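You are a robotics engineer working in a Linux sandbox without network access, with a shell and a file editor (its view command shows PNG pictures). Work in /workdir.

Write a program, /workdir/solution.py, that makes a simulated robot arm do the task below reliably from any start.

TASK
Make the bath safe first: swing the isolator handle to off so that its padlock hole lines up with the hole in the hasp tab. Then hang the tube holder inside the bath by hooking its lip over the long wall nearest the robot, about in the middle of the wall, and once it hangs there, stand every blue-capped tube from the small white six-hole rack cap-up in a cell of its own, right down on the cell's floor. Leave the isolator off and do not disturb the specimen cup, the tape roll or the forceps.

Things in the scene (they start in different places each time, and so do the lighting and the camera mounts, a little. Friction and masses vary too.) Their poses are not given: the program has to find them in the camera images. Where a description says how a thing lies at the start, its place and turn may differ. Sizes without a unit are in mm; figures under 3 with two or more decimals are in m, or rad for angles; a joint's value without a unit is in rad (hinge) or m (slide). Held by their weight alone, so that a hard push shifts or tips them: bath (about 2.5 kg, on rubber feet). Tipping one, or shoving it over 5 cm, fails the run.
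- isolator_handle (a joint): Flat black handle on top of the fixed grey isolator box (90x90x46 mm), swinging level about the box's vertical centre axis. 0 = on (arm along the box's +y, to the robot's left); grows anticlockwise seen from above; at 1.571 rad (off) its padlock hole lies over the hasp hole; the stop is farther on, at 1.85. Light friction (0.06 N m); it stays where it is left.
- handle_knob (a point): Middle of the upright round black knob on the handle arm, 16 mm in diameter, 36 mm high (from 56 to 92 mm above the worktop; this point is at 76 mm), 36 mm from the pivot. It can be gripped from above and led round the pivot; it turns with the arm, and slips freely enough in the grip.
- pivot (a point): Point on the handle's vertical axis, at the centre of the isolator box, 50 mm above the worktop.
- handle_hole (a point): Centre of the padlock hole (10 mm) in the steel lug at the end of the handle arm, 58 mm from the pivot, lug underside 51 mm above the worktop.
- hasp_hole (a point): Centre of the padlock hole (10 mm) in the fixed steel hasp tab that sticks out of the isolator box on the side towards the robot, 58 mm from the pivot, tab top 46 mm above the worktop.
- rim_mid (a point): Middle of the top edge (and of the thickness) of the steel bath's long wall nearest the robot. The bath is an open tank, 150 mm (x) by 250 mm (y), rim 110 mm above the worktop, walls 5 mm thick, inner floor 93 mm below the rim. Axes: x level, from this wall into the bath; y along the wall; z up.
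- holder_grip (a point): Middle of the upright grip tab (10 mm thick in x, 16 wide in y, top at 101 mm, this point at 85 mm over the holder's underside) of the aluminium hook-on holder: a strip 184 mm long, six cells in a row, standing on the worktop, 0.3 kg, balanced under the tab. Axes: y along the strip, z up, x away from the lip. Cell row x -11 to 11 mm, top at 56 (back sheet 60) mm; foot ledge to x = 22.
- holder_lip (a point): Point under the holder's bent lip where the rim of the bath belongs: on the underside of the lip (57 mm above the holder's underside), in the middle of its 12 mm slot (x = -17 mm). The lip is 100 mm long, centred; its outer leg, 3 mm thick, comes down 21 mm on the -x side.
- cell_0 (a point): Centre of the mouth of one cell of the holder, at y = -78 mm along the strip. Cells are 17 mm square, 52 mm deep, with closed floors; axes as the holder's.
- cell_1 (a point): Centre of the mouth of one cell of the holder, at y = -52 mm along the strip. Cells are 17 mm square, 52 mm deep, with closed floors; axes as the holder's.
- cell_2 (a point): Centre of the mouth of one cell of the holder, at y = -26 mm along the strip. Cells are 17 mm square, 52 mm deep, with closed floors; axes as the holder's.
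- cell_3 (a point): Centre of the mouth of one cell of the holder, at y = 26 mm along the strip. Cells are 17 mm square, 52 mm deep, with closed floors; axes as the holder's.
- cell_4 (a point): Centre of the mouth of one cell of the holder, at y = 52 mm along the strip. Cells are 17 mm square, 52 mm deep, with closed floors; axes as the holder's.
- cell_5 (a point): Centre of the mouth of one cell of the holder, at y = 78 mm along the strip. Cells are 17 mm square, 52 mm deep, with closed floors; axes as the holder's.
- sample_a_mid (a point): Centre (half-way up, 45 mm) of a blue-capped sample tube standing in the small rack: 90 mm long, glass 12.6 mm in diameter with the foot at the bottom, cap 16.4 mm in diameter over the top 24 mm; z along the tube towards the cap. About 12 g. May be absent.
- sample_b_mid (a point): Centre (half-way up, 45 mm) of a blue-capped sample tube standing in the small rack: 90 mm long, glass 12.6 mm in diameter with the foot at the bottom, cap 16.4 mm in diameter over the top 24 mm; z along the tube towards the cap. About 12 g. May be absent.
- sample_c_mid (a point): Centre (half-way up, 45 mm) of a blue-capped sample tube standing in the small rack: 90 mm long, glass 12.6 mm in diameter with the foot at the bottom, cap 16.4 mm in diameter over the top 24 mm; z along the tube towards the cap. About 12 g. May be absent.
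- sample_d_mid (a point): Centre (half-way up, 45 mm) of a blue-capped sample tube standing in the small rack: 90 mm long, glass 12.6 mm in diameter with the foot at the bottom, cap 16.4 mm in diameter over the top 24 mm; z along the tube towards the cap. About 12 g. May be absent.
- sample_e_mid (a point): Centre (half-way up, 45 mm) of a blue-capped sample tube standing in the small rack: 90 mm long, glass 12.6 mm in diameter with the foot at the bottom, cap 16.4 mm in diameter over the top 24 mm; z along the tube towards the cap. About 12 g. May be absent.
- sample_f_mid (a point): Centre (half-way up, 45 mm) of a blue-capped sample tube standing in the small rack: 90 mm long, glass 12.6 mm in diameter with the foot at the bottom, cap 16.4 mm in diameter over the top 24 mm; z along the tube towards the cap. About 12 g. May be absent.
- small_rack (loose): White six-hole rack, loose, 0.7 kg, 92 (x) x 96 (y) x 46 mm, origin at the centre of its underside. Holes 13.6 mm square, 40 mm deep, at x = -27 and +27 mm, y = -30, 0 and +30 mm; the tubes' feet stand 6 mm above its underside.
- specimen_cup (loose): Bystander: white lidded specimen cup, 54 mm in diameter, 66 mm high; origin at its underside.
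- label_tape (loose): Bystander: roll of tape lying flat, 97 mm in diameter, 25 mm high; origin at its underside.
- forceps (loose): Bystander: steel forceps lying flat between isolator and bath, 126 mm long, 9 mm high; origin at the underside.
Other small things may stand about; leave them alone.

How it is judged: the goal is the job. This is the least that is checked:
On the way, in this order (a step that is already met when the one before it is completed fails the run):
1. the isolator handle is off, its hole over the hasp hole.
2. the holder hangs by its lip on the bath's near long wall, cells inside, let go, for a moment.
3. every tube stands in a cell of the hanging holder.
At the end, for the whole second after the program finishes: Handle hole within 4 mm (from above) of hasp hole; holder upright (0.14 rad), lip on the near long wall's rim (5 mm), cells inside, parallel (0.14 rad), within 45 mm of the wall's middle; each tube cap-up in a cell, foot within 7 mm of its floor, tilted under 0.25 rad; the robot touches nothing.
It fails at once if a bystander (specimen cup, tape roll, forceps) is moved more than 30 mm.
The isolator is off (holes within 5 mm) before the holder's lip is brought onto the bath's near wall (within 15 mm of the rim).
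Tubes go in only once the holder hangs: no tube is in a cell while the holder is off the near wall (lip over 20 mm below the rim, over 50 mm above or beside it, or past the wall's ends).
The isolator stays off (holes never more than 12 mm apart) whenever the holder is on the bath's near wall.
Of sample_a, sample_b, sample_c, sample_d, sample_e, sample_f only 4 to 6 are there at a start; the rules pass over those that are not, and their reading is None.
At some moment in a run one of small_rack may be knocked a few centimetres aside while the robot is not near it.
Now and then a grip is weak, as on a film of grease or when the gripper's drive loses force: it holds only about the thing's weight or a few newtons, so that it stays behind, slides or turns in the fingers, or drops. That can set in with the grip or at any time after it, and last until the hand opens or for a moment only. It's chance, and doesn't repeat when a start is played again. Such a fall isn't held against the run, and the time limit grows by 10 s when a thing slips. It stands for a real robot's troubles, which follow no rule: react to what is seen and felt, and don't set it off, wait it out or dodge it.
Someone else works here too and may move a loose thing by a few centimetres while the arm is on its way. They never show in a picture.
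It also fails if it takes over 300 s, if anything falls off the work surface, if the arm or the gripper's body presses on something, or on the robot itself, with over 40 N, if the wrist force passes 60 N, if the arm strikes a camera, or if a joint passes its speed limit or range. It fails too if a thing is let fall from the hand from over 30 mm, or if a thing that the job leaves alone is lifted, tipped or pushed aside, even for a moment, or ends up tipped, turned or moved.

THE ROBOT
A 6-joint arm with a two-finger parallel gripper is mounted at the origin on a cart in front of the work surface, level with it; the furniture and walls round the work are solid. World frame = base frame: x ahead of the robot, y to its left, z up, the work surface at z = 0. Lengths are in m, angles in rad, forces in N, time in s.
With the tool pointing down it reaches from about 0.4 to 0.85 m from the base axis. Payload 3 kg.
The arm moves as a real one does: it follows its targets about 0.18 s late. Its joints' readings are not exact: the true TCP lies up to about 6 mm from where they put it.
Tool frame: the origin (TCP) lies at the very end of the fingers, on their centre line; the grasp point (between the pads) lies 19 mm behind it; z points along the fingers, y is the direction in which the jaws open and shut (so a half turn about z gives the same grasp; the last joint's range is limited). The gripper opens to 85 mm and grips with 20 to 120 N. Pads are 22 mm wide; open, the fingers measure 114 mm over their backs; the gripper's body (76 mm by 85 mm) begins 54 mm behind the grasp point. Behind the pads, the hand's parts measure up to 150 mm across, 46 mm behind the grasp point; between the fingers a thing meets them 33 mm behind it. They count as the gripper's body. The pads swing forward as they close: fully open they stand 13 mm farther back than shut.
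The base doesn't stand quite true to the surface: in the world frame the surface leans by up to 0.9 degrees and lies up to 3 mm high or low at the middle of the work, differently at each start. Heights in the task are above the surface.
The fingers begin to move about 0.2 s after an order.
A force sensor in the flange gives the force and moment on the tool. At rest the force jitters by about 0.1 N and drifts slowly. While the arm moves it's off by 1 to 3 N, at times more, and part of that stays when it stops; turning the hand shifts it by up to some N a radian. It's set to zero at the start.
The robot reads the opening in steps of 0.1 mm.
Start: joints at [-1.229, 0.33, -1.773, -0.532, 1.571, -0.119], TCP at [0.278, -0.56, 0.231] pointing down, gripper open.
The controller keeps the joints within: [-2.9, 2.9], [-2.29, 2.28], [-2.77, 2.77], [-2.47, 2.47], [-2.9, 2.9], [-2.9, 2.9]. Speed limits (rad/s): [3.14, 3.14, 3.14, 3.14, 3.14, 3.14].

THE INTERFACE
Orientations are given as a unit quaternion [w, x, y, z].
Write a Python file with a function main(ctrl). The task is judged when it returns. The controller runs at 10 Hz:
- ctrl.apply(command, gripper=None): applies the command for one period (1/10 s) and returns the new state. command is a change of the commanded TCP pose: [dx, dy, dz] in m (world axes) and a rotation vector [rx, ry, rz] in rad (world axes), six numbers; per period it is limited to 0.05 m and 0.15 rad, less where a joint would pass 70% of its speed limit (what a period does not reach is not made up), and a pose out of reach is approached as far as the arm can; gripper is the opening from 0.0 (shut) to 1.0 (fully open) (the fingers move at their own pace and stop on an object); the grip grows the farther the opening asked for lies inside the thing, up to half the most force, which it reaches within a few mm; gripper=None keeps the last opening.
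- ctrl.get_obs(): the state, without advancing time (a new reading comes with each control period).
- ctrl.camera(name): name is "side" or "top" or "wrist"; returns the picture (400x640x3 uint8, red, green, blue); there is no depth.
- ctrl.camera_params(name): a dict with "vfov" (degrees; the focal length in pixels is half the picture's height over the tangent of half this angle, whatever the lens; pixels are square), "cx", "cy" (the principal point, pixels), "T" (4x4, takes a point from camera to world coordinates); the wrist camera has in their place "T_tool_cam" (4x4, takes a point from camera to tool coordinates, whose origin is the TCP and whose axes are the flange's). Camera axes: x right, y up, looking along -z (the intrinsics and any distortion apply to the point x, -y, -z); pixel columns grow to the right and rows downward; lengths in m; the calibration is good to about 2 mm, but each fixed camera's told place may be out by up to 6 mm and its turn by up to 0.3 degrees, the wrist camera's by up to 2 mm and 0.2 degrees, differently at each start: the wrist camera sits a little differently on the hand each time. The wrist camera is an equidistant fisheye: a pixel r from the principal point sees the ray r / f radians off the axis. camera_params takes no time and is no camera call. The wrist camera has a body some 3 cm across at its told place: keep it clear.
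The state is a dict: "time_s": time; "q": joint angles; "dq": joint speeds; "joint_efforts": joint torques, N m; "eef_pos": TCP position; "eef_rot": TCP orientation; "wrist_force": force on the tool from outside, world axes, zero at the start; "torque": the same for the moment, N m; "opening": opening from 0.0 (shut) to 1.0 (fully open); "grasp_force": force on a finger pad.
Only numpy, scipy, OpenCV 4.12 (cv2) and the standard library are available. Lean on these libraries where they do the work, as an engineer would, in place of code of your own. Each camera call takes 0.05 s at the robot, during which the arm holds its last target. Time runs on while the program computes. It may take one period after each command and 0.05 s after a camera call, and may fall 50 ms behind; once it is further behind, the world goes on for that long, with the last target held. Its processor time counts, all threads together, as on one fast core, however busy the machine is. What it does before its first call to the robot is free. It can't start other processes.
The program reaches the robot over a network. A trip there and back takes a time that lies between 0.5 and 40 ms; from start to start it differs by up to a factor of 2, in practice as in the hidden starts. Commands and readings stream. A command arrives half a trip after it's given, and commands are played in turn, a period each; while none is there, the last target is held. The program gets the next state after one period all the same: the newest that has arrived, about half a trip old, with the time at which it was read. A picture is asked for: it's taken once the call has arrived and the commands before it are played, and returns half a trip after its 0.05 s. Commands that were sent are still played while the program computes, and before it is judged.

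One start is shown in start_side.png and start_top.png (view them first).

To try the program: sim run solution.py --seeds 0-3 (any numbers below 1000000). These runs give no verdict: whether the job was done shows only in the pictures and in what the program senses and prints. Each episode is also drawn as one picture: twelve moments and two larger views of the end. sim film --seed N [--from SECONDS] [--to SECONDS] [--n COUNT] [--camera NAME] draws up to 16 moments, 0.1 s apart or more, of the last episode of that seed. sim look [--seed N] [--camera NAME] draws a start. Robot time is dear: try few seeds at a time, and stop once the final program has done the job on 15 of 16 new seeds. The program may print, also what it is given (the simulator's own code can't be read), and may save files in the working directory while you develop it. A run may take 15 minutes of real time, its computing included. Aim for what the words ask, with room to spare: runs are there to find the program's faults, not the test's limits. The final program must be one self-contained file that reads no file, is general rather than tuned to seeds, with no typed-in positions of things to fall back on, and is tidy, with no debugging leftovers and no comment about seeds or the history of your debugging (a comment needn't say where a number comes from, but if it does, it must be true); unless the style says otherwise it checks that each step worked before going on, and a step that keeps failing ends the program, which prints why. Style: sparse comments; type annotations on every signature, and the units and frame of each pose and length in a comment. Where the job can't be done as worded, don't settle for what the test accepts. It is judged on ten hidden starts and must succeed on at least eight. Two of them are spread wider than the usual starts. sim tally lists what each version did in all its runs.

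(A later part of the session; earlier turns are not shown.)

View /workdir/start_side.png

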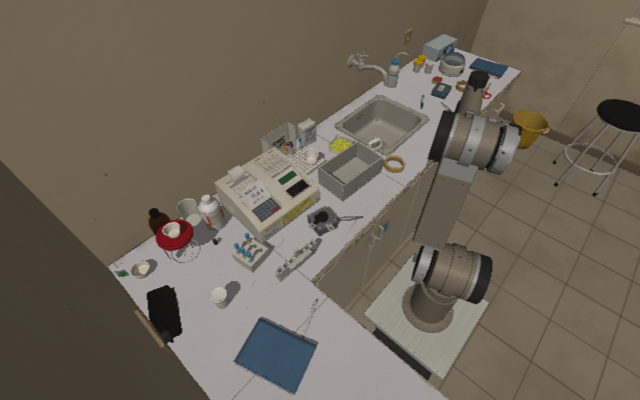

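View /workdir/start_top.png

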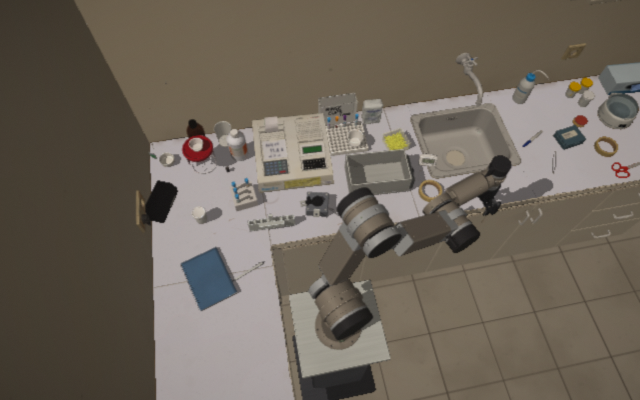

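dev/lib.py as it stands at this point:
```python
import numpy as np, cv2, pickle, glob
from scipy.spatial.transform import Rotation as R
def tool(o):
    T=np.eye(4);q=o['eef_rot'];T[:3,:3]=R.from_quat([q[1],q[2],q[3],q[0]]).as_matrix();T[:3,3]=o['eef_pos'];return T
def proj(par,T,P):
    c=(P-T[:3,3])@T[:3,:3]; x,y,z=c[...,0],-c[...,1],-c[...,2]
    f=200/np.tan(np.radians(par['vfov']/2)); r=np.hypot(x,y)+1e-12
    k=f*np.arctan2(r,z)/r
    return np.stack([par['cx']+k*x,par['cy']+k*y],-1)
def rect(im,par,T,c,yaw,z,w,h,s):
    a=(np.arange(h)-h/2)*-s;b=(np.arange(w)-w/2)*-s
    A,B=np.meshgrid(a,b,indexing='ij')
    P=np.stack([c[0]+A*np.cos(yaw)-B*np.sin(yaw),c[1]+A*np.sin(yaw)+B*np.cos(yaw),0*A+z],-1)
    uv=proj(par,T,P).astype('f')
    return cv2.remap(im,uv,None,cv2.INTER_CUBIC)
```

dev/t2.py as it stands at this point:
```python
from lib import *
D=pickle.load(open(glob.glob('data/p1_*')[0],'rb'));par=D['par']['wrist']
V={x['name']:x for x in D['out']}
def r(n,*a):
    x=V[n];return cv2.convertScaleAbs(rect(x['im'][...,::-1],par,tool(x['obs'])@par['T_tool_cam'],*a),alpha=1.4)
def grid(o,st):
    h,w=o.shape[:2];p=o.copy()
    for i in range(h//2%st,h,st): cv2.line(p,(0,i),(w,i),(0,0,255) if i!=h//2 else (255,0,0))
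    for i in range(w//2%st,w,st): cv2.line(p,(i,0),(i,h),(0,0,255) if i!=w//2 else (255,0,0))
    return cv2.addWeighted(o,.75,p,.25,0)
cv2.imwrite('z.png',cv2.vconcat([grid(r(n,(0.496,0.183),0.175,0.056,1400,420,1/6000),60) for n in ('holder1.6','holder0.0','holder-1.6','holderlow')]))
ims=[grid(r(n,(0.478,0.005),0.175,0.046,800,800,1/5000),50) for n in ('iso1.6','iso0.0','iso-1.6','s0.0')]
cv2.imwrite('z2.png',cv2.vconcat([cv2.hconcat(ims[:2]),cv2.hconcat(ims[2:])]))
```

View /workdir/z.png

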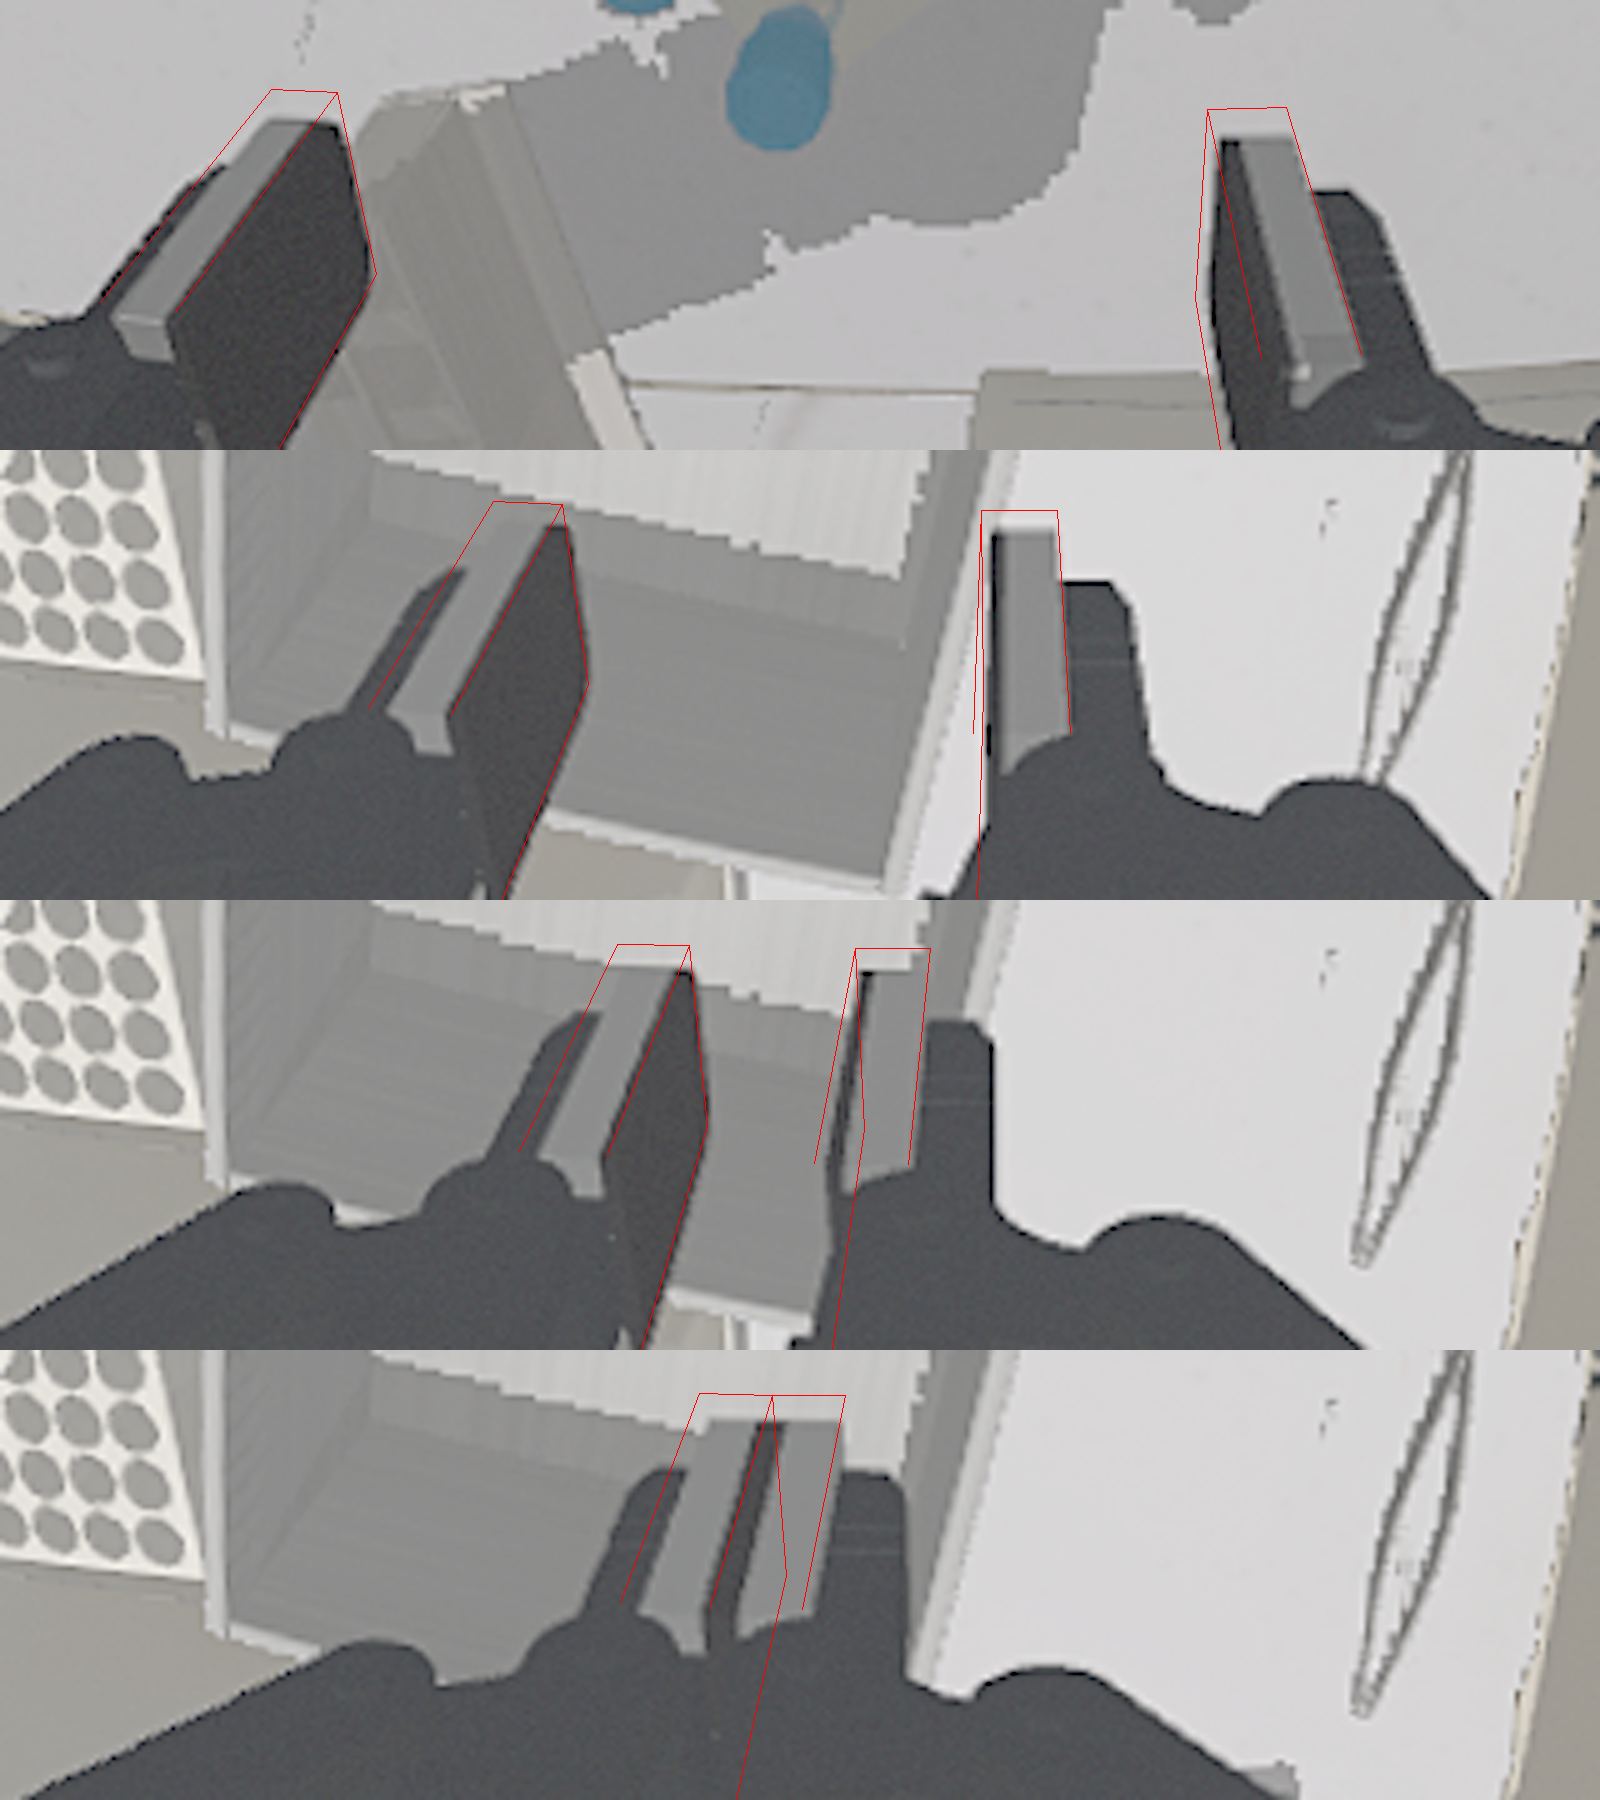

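```bash
cd /workdir && cat > dev/vis.py <<'E'
"""Switch the isolator off, hang the tube holder in the bath and load it with the rack's tubes.

Lengths are in m and angles in rad, except in the shape tables, which are in mm.
A pose is a 4x4 matrix from the thing's own frame to the world (robot base) frame,
unless its comment names another frame.
"""
from __future__ import annotations

from dataclasses import dataclass, field
from functools import cached_property
from typing import Any, Callable, Sequence

import cv2
import numpy as np
from scipy import fft, ndimage
from scipy.optimize import least_squares
from scipy.spatial.transform import Rotation

cv2.setNumThreads(1)

Array = np.ndarray
MM = 1e-3
UP = np.array([0.0, 0.0, 1.0])


# ---------------------------------------------------------------- geometry

def pose(position: Sequence[float] = (0, 0, 0), rotvec: Sequence[float] = (0, 0, 0)) -> Array:
    out = np.eye(4)
    out[:3, :3] = Rotation.from_rotvec(rotvec).as_matrix()
    out[:3, 3] = position
    return out


def turned(yaw: float, position: Sequence[float] = (0, 0, 0)) -> Array:
    return pose(position, (0, 0, yaw))


def transform(frame: Array, points: Sequence[float] | Array) -> Array:
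    return np.asarray(points) @ frame[:3, :3].T + frame[:3, 3]


def inverse(frame: Array) -> Array:
    return np.linalg.inv(frame)


def yaw_of(frame: Array) -> float:
    return float(np.arctan2(frame[1, 0], frame[0, 0]))


def wrap(angle: float) -> float:
    return float((angle + np.pi) % (2 * np.pi) - np.pi)


def unit(vectors: Array) -> Array:
    return vectors / (np.linalg.norm(vectors, axis=-1, keepdims=True) + 1e-12)


# ---------------------------------------------------------------- shapes

@dataclass
class Shape:
    """Edge samples and opaque boxes of a rigid thing: built in mm, stored in m, in its own frame."""

    step: float  # mm between samples
    # Rows: point, tangent, direction to the darker side (zero where that is not known).
    edges: Array = field(default_factory=lambda: np.zeros((0, 3, 3)))
    boxes: Array = field(default_factory=lambda: np.zeros((0, 2, 3)))  # lower and upper corners
    # Upright round parts, whose outline depends on the viewpoint: radius, z from, z to, 1 if dark.
    rods: list[tuple[float, ...]] = field(default_factory=list)

    def add(self, points: Array, tangents: Array, dark: Array) -> None:
        rows = np.stack(np.broadcast_arrays(points * MM, tangents, dark), axis=1)
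        self.edges = np.concatenate([self.edges, rows])

    def line(self, start: Sequence[float], end: Sequence[float], dark: Sequence[float] = (0, 0, 0)) -> None:
        span = np.subtract(end, start)
        count = max(2, round(np.linalg.norm(span) / self.step))
        along = (np.arange(count)[:, None] + 0.7) / (count + 0.4)
        self.add(start + along * span, unit(span), np.array(dark, float))

    def rectangle(self, xs: Sequence[float], ys: Sequence[float], z: float, dark_inside: float = 0) -> None:
        for i, inward in enumerate((dark_inside, -dark_inside)):
            self.line((xs[i], ys[0], z), (xs[i], ys[1], z), (inward, 0, 0))
            self.line((xs[0], ys[i], z), (xs[1], ys[i], z), (0, inward, 0))

    def uprights(self, xs: Sequence[float], ys: Sequence[float], zs: Sequence[float]) -> None:
        for x in xs:
            for y in ys:
                self.line((x, y, zs[0]), (x, y, zs[1]))

    def circle(self, centre: Sequence[float], radius: float, dark_inside: float = 0) -> None:
        angles = np.linspace(0, 2 * np.pi, max(8, round(2 * np.pi * radius / self.step)), endpoint=False)
        out = np.stack([np.cos(angles), np.sin(angles), 0 * angles], axis=1)
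        self.add(centre + radius * out, np.cross(UP, out), -dark_inside * out)

    def box(self, xs: Sequence[float], ys: Sequence[float], zs: Sequence[float]) -> None:
        corners = np.sort(np.array([xs, ys, zs], float).T, axis=0) * MM
        self.boxes = np.concatenate([self.boxes, corners[None]])


CELL_YS = np.array([-78, -52, -26, 26, 52, 78])  # mm, holder frame
RACK_HOLES = np.array([(x, y) for x in (-27, 27) for y in (-30, 0, 30)])  # mm, rack frame


def holder_shape() -> Shape:
    """Origin under the middle of the cell row; x away from the lip, y along the strip."""
    s = Shape(4)
    for y in CELL_YS:
        s.line((8.5, y - 8.5, 56), (8.5, y + 8.5, 56), (-1, 0, 0))
        s.line((-8.5, y - 8.5, 60), (-8.5, y + 8.5, 60), (1, 0, 0))
        for side in (-1, 1):
            s.line((-8.5, y + 8.5 * side, 56), (8.5, y + 8.5 * side, 56), (0, -side, 0))
    s.line((11, -92, 56), (11, 92, 56))
    s.line((-26, -50, 60), (-26, 50, 60))
    s.line((22, -92, 4), (22, 92, 4))
    s.line((11, -92, 4), (11, 92, 4), (-1, 0, 0))
    for side in (-1, 1):
        s.line((-11, 92 * side, 56), (11, 92 * side, 56))
        s.line((11, 92 * side, 4), (22, 92 * side, 4))
        s.line((-11, 50 * side, 60), (-11, 92 * side, 60))
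        s.line((-26, 50 * side, 60), (-11, 50 * side, 60))
    s.rectangle((-5, 5), (-8, 8), 100.7)
    s.uprights((-4.8, 4.8), (-7.8, 7.8), (62, 99))
    s.uprights((-11, 11), (-92, 92), (6, 54))
    s.box((-11, 11), (-92, 92), (0, 56))
    s.box((-11, -8.5), (-92, 92), (0, 60))
    s.box((-26, -11), (-50, 50), (57, 60))
    s.box((-5, 5), (-8, 8), (56, 101))
    return s


def bath_shape() -> Shape:
    """Origin on the worktop under the bath's centre; y along the long walls."""
    s = Shape(7)
    s.rectangle((-75, 75), (-125, 125), 110)
    s.rectangle((-70, 70), (-120, 120), 110, 1)
    s.rectangle((-70, 70), (-120, 120), 17, -1)
    s.uprights((-75, 75), (-125, 125), (20, 108))
    for side in (-1, 1):
        s.box((70 * side, 75 * side), (-125, 125), (10, 110))
        s.box((-75, 75), (120 * side, 125 * side), (10, 110))
    return s


def isolator_shape() -> Shape:
    """Origin on the worktop under the pivot; the hasp tab points along -x."""
    s = Shape(4)
    s.rectangle((-44.5, 44.5), (-44.5, 44.5), 45)
    s.circle((0, 0, 48), 24, 1)
    s.circle((-58, 0, 46), 5)
    s.line((-70, -12, 46), (-70, 12, 46))
    for side in (-1, 1):
        s.line((-70, 12 * side, 46), (-46, 12 * side, 46))
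        for x in (-37, 37):
            s.circle((x, 37 * side, 47), 4, -1)
    s.box((-17, 17), (-17, 17), (46, 62))
    return s


def handle_shape() -> Shape:
    """Origin on the worktop under the knob; x along the arm, away from the pivot."""
    s = Shape(3, rods=[(8, 58, 92, 1)])
    s.circle((22, 0, 54), 5)
    s.line((34, -12, 54), (34, 12, 54))
    s.line((14, -8, 57), (14, 8, 57), (-1, 0, 0))
    for side in (-1, 1):
        s.line((10, 12 * side, 54), (34, 12 * side, 54))
        s.line((-12, 8 * side, 55), (13, 8 * side, 55), (0, -side, 0))
    s.box((-7, 7), (-7, 7), (58, 92))
    return s


def rack_shape() -> Shape:
    """Origin at the centre of the underside."""
    s = Shape(4)
    s.rectangle((-46, 46), (-48, 48), 46)
    s.rectangle((-46, 46), (-48, 48), 0)
    s.uprights((-46, 46), (-48, 48), (2, 44))
    for x, y in RACK_HOLES:
        s.rectangle((x - 6.8, x + 6.8), (y - 6.8, y + 6.8), 46, 1)
    s.box((-46, 46), (-48, 48), (0, 46))
    return s


def hand_boxes(opening: float) -> Array:
    """Boxes round the fingers and body, in m in the tool frame, for an opening of 0 to 1."""
    s = Shape(1)
    half = opening * 42.5
    tip = -13 * opening ** 2
    for side in (-1, 1):
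        s.box((-13, 13), ((half - 2) * side, (half + 16) * side), (-60, tip + 2))
        s.box((-21, 21), ((half - 6) * side, (half + 38) * side), (-140, tip - 36))
    s.box((-40, 40), (-75, 75), (-140, -72))
    return s.boxes


HOLDER, BATH, ISOLATOR = holder_shape(), bath_shape(), isolator_shape()
HANDLE, RACK = handle_shape(), rack_shape()


def hidden(points: Array, eye: Array, boxes: Array) -> Array:
    """Which points a box hides from the eye (m, all in one frame); a box's own surface stays in sight."""
    if not len(boxes):
        return np.zeros(len(points), bool)
    inner = boxes + np.array([[0.6 * MM], [-0.6 * MM]])
    reach = (inner - eye)[None] / (points - eye + 1e-12)[:, None, None]
    enter = np.minimum(reach[:, :, 0], reach[:, :, 1]).max(axis=2)
    leave = np.maximum(reach[:, :, 0], reach[:, :, 1]).min(axis=2)
    return ((enter < leave) & (enter < 1) & (leave > 0)).any(axis=1)


def rod_outline(rod: Sequence[float], eye: Array, step: float) -> Array:
    """Edge rows of an upright cylinder's outline as seen from the eye (m, the rod's frame)."""
    radius, low, high, dark = rod
    s = Shape(step)
    facing = np.arctan2(eye[1], eye[0])
    spread = np.arccos(min(1.0, radius * MM / (np.hypot(eye[0], eye[1]) + 1e-9)))
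    for z in (low, high):
        s.circle((0, 0, z), radius, dark)
    points = s.edges[:, 0]
    side_seen = points[:, :2] @ eye[:2] > (radius * MM) ** 2
    end_seen = np.where(points[:, 2] > (low + high) / 2 * MM, eye[2] > high * MM, eye[2] < low * MM)
    s.edges = s.edges[side_seen != end_seen]
    if spread > 0:
        for angle in (facing - spread, facing + spread):
            out = np.array([np.cos(angle), np.sin(angle), 0])
            s.line(radius * out + low * UP, radius * out + high * UP, -dark * out)
    return s.edges


# ---------------------------------------------------------------- pictures

@dataclass
class Lens:
    """The equidistant fisheye on the wrist."""

    focal: float  # px
    centre: Array  # px
    mount: Array  # pose of the camera in the tool frame, m

    def pixels(self, points: Array) -> Array:
        """Pixels of points given in m in the camera frame."""
        across = points[..., :2] * (1, -1)
        radius = np.hypot(across[..., 0], across[..., 1]) + 1e-12
        return self.centre + across * (self.focal * np.arctan2(radius, -points[..., 2]) / radius)[..., None]

    def rays(self, pixels: Array) -> Array:
        """Unit rays in the camera frame."""
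        across = (pixels - self.centre) * (1, -1) / self.focal
        angle = np.linalg.norm(across, axis=-1, keepdims=True)
        return np.concatenate([unit(across) * np.sin(angle), -np.cos(angle)], axis=-1)


def sample(image: Array, pixels: Array) -> Array:
    return cv2.remap(image, pixels.astype(np.float32), None, cv2.INTER_LINEAR)


@dataclass
class View:
    image: Array
    tool: Array  # pose of the TCP when the picture was taken
    opening: float
    lens: Lens

    @property
    def camera(self) -> Array:
        return self.tool @ self.lens.mount

    @cached_property
    def smooth(self) -> Array:
        return cv2.GaussianBlur(self.image.astype(np.float32), (0, 0), 0.6)

    @cached_property
    def blue(self) -> Array:
        """From 0 to 1: how much each pixel has the caps' colour, in light or shade."""
        red, green, blue = np.moveaxis(self.smooth, 2, 0)
        return np.clip(((np.minimum(blue, 1.3 * green) - red) / (blue + 15) - 0.2) / 0.2, 0, 1)

    def project(self, points: Array) -> Array:
        """Pixels of points given in m in the world frame."""
        return self.lens.pixels(transform(inverse(self.camera), points))

    def sees(self, points: Array) -> Array:
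        """Which world points (m) lie in the picture, clear of the hand."""
        pixels = self.project(points)
        inside = ((pixels > 4) & (pixels < np.array(self.image.shape[1::-1]) - 5)).all(axis=1)
        local = transform(inverse(self.tool), points)
        return inside & ~hidden(local, self.lens.mount[:3, 3], hand_boxes(self.opening))


# ---------------------------------------------------------------- fitting shapes to edges

FAINT_EDGE = 1.6  # grey levels per px
Blockers = Sequence[tuple[Array, Array]]  # poses with boxes (m) in their frames


@dataclass
class Edges:
    """The edge samples of one shape that one view can see."""

    points: Array  # m, the shape's frame
    pixels: Array
    normals: Array  # in the picture
    polar: Array  # whether the picture is known to darken along the normal


def visible_edges(view: View, shape: Shape, frame: Array, blockers: Blockers) -> Edges:
    eye = view.camera[:3, 3]
    own_eye = transform(inverse(frame), eye)
    rows = shape.edges[~hidden(shape.edges[:, 0], own_eye, shape.boxes)]
    rows = np.concatenate([rows] + [rod_outline(rod, own_eye, shape.step) for rod in shape.rods])
    world = transform(frame, rows[:, 0])
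    keep = view.sees(world)
    for other, boxes in blockers:
        keep &= ~hidden(transform(inverse(other), world), transform(inverse(other), eye), boxes)
    pixels = view.project(world)
    along, dark = (view.project(transform(frame, rows[:, 0] + MM * rows[:, i])) - pixels for i in (1, 2))
    keep &= np.linalg.norm(along, axis=1) > 0.3 * MM * view.lens.focal / np.linalg.norm(world - eye, axis=1)
    normals = unit(along[:, ::-1] * (1, -1))
    side = np.sum(normals * dark, axis=1)
    normals[side < 0] *= -1
    return Edges(rows[keep, 0], pixels[keep], normals[keep], np.abs(side[keep]) > 0.05)


def edge_profiles(view: View, edges: Edges, offsets: Array) -> Array:
    """From 0 to 1: how clearly a fitting edge crosses each sample's normal at each offset (px)."""
    along = edges.normals[:, None, ::-1] * (1, -1)
    line = edges.pixels[:, None] + edges.normals[:, None] * offsets[None, :, None]
    normals = edges.normals[:, None]
    taps = [sample(view.smooth, line + 0.75 * i * normals + 1.0 * j * along) for i in (-1, 1) for j in (-1, 1)]
    across = (taps[0] + taps[1] - taps[2] - taps[3]) / 3
    lengthwise = (taps[0] - taps[1] + taps[2] - taps[3]) / 4
    strength = np.sqrt(np.mean(across ** 2, axis=2))
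    strength[edges.polar[:, None] & (across.sum(axis=2) < 0)] = 0
    strength = np.maximum(strength - 0.7 * np.sqrt(np.mean(lengthwise ** 2, axis=2)), 0)
    return strength / (strength + FAINT_EDGE)


def match_edges(view: View, edges: Edges, reach: float) -> tuple[Array, Array]:
    """Offset (px) of the best edge within reach of each sample, and its clarity (0 where there is none)."""
    if not len(edges.points):
        return np.zeros(0), np.zeros(0)
    offsets = np.arange(-np.ceil(reach) - 0.5, np.ceil(reach) + 0.6, 0.5)
    clarity = edge_profiles(view, edges, offsets)
    left, middle, right = clarity[:, :-2], clarity[:, 1:-1], clarity[:, 2:]
    peaks = np.where((middle >= left) & (middle > right) & (middle > 0.4), middle, 0)
    best = np.argmax(peaks * np.exp(-(offsets[1:-1] / reach) ** 2), axis=1)
    pick = np.arange(len(best)), best
    bend = np.minimum(left[pick] - 2 * middle[pick] + right[pick], -1e-6)
    return offsets[1:-1][best] + np.clip(0.25 * (left[pick] - right[pick]) / bend, -0.25, 0.25), peaks[pick]


@dataclass
class Fit:
    frame: Array  # pose of the shape
    support: float  # share of the visible edge samples that lie on an edge
    mount: Array  # pose of the camera in the tool frame, m


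STANDING = (0.02, 0.02, 0.005, 0.01, 0.01, 0.2)  # spread of a pose: x, y, z in m, then rad, own axes
MOUNT_SPREAD = (0.0015, 0.0015, 0.001, 0.002, 0.002, 0.002)
EDGE_NOISE = 1.5  # px, wide since neighbouring samples err together


def fit_shape(views: Sequence[View], shape: Shape, guess: Array, spread: Sequence[float] = STANDING,
              reaches: Sequence[float] = (5, 4, 3, 2, 1.5), blockers: Blockers = (),
              calibrate: bool = False) -> Fit:
    """Refine a pose, and if asked the camera's mount, until the shape's edges lie on the pictures'."""
    lens = views[0].lens
    spread = np.r_[spread, MOUNT_SPREAD if calibrate else []]

    def unpack(x: Array) -> tuple[Array, Array]:
        x = x * spread
        return guess @ pose(x[:3], x[3:6]), lens.mount @ pose(x[6:9], x[9:]) if calibrate else lens.mount

    def residuals(x: Array, matches: list[tuple[Array, ...]]) -> Array:
        frame, mount = unpack(x)
        parts = [np.sum((lens.pixels(transform(inverse(tool @ mount) @ frame, points)) - targets) * normals, axis=1)
                 for tool, points, targets, normals in matches]
        return np.concatenate(parts + [x])

    x, support = np.zeros(len(spread)), 0.0
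    for reach in reaches:
        frame, mount = unpack(x)
        matches, on_edge = [], []
        for view in views:
            view = view.remounted(mount)
            edges = visible_edges(view, shape, frame, blockers)
            offsets, clarity = match_edges(view, edges, reach)
            weights = clarity / np.sqrt(1 + (2.5 * offsets / reach) ** 2) / EDGE_NOISE
            matches.append((view.tool, edges.points, edges.pixels + offsets[:, None] * edges.normals,
                            edges.normals * weights[:, None]))
            on_edge.append((clarity > 0) & (np.abs(offsets) < 1))
        on_edge = np.concatenate(on_edge)
        support = on_edge.sum() / max(len(on_edge), 20)
        x = least_squares(residuals, x, args=(matches,), method="lm", xtol=1e-2, ftol=1e-2).x
    frame, mount = unpack(x)
    return Fit(frame, float(support), mount)
E
python3 - <<'E'
import re
s=open('/workdir/dev/vis.py').read()
s=s.replace('''    def project(self, points''','''    def remounted(self, mount: Array) -> View:
        other = View(self.image, self.tool, self.opening, Lens(self.lens.focal, self.lens.centre, mount))
        other.smooth = self.smooth
        return other

    def project(self, points''')
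open('/workdir/dev/vis.py','w').write(s)
E
cat > dev/dbg.py <<'E'
import numpy as np, cv2, pickle, glob, time, sys
from lib import tool
np.set_printoptions(precision=4,suppress=True,linewidth=160)
def mk(S,D):
    p=D['par']['wrist']
    lens=S.Lens(200/np.tan(np.radians(p['vfov']/2)),np.array([p['cx'],p['cy']]),p['T_tool_cam'].copy())
    return lens,[S.View(x['im'],tool(x['obs']),x['obs']['opening'],lens) for x in D['out'] if x['cam']=='wrist']
def overlay(S,v,items,size=(800,800),blockers=(),pad=12):
    E=[S.visible_edges(v,sh,fr,blockers) for sh,fr in items]
    P=np.concatenate([e.pixels for e in E]) if sum(len(e.pixels) for e in E) else np.array([[0,0],[640,400.]])
    lo,hi=P.min(0)-pad,P.max(0)+pad;s=min(size[0]/(hi-lo)[0],size[1]/(hi-lo)[1]);c=(lo+hi)/2
    M=np.array([[s,0,size[0]/2-s*c[0]],[0,s,size[1]/2-s*c[1]]])
    im=cv2.warpAffine(cv2.convertScaleAbs(v.image[...,::-1],alpha=1.25),M,size,flags=cv2.INTER_CUBIC)
    for e in E:
        o,cl=S.match_edges(v,e,2)
        for p,n,oo,c_ in zip(e.pixels,e.normals,o,cl):
            q=M@np.r_[p,1];t=np.array([n[1],-n[0]])*3
            col=(0,200,0) if c_>0 and abs(oo)<1 else (0,0,255)
            cv2.line(im,tuple(np.round((q-t)*16).astype(int)),tuple(np.round((q+t)*16).astype(int)),col,1,cv2.LINE_AA,4)
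    return im
def sheet(ims,n,name='z.png'):
    ims=list(ims)+[ims[0]*0]*(-len(ims)%n)
    cv2.imwrite(name,cv2.vconcat([cv2.hconcat(ims[i:i+n]) for i in range(0,len(ims),n)]))
def show(T):
    from scipy.spatial.transform import Rotation as R
    return np.r_[T[:3,3]*1000,R.from_matrix(T[:3,:3]).as_euler('xyz')]
E
cat > dev/t4.py <<'E'
from dbg import *
import vis as S
D=pickle.load(open(glob.glob('data/p1_*')[0],'rb'))
lens,vs=mk(S,D);V=dict(zip([x['name'] for x in D['out'] if x['cam']=='wrist'],vs))
print('noise',(V['g0.5'].image[:200].astype(float)-V['g0.2'].image[:200]).std((0,1))/1.414)
def each(names,sh,g):
    for n in names:
        f=S.fit_shape([V[n]],sh,g,reaches=(8,6,4,3,2,1.5,1.5));print(n,show(f.frame),f.support)
iso=['iso1.6','iso0.0','iso-1.6','isolow'];hol=['holder1.6','holder0.0','holder-1.6','holderlow'];ba=['bath1.6','bath0.0','bath-1.6'];ra=['rack1.6','rack0.0','rack-1.6','racklow']
gi=S.turned(0.19,(0.471,0.014,0));gh=S.turned(0.185,(0.494,0.192,0))
each(iso,S.ISOLATOR,gi)
t=time.time();f=S.fit_shape([V[n] for n in iso[:3]],S.ISOLATOR,gi,reaches=(8,6,4,3,2,1.5,1.5),calibrate=True);print(time.time()-t)
print(show(f.frame),f.support,show(f.mount@S.inverse(lens.mount)),f.mount[:3,3]-lens.mount[:3,3])
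lens.mount=f.mount
each(iso,S.ISOLATOR,f.frame);each(hol,S.HOLDER,gh)
fh=S.fit_shape([V[n] for n in hol],S.HOLDER,gh);print(show(fh.frame),fh.support)
hd=f.frame@S.turned(np.pi/2+0.22)@S.pose((.036,0,0))
f2=S.fit_shape([V[n] for n in iso],S.HANDLE,hd);print(show(S.inverse(f.frame)@f2.frame),f2.support)
sheet([overlay(S,V[n],[(S.ISOLATOR,f.frame),(S.HANDLE,f2.frame)]) for n in iso],2)
sheet([overlay(S,V[n],[(S.HOLDER,fh.frame)],(900,900)) for n in hol],2,'z2.png')
E
python3 dev/t4.py
```

View /workdir/z.png

View /workdir/z2.png

```text
noise [2.507  2.4834 2.4355]
iso1.6 [471.7343  13.7762   5.4018   0.0033  -0.0009   0.1822] 0.8222222222222222
iso0.0 [469.9177  14.395    4.0657   0.0003  -0.0006   0.1898] 0.7865168539325843
iso-1.6 [471.1502  15.4446   5.0497  -0.0007  -0.0022   0.1837] 0.8146067415730337
isolow [470.2264  13.8144   5.4218   0.0004  -0.0008   0.1906] 0.6357142857142857
0.22076964378356934
[471.4452  14.5544   4.6176   0.0012  -0.0041   0.1856] 0.789179104477612 [ 1.0107 -0.2579  0.392   0.0001  0.0002  0.0001] [ 0.001  -0.0002  0.0004]
iso1.6 [471.7145  15.048    5.5303   0.0052  -0.0051   0.1821] 0.8388888888888889
iso0.0 [471.3302  14.5849   4.2596   0.0006  -0.0049   0.1893] 0.7921348314606742
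iso-1.6 [471.516   14.3362   4.9159  -0.0006  -0.0055   0.1827] 0.8258426966292135
isolow [471.2774  14.3915   4.5183   0.0005  -0.0049   0.1888] 0.7697368421052632
holder1.6 [495.7055 192.9735   6.3346   0.0012  -0.0011   0.1932] 0.9161849710982659
holder0.0 [495.9898 193.1041   7.3211   0.0047   0.0006   0.1944] 0.9047619047619048
holder-1.6 [493.8792 192.6794   6.4184   0.0025   0.0123   0.1768] 0.5546558704453441
holderlow [495.8156 193.1225   7.4094   0.0059  -0.0003   0.1937] 0.8994413407821229
[495.6313 193.3653   6.5266   0.0091  -0.0017   0.192 ] 0.8484386900228484
[-7.157  36.2104 -0.4626 -0.0005 -0.0098  1.7998] 0.7473684210526316
```

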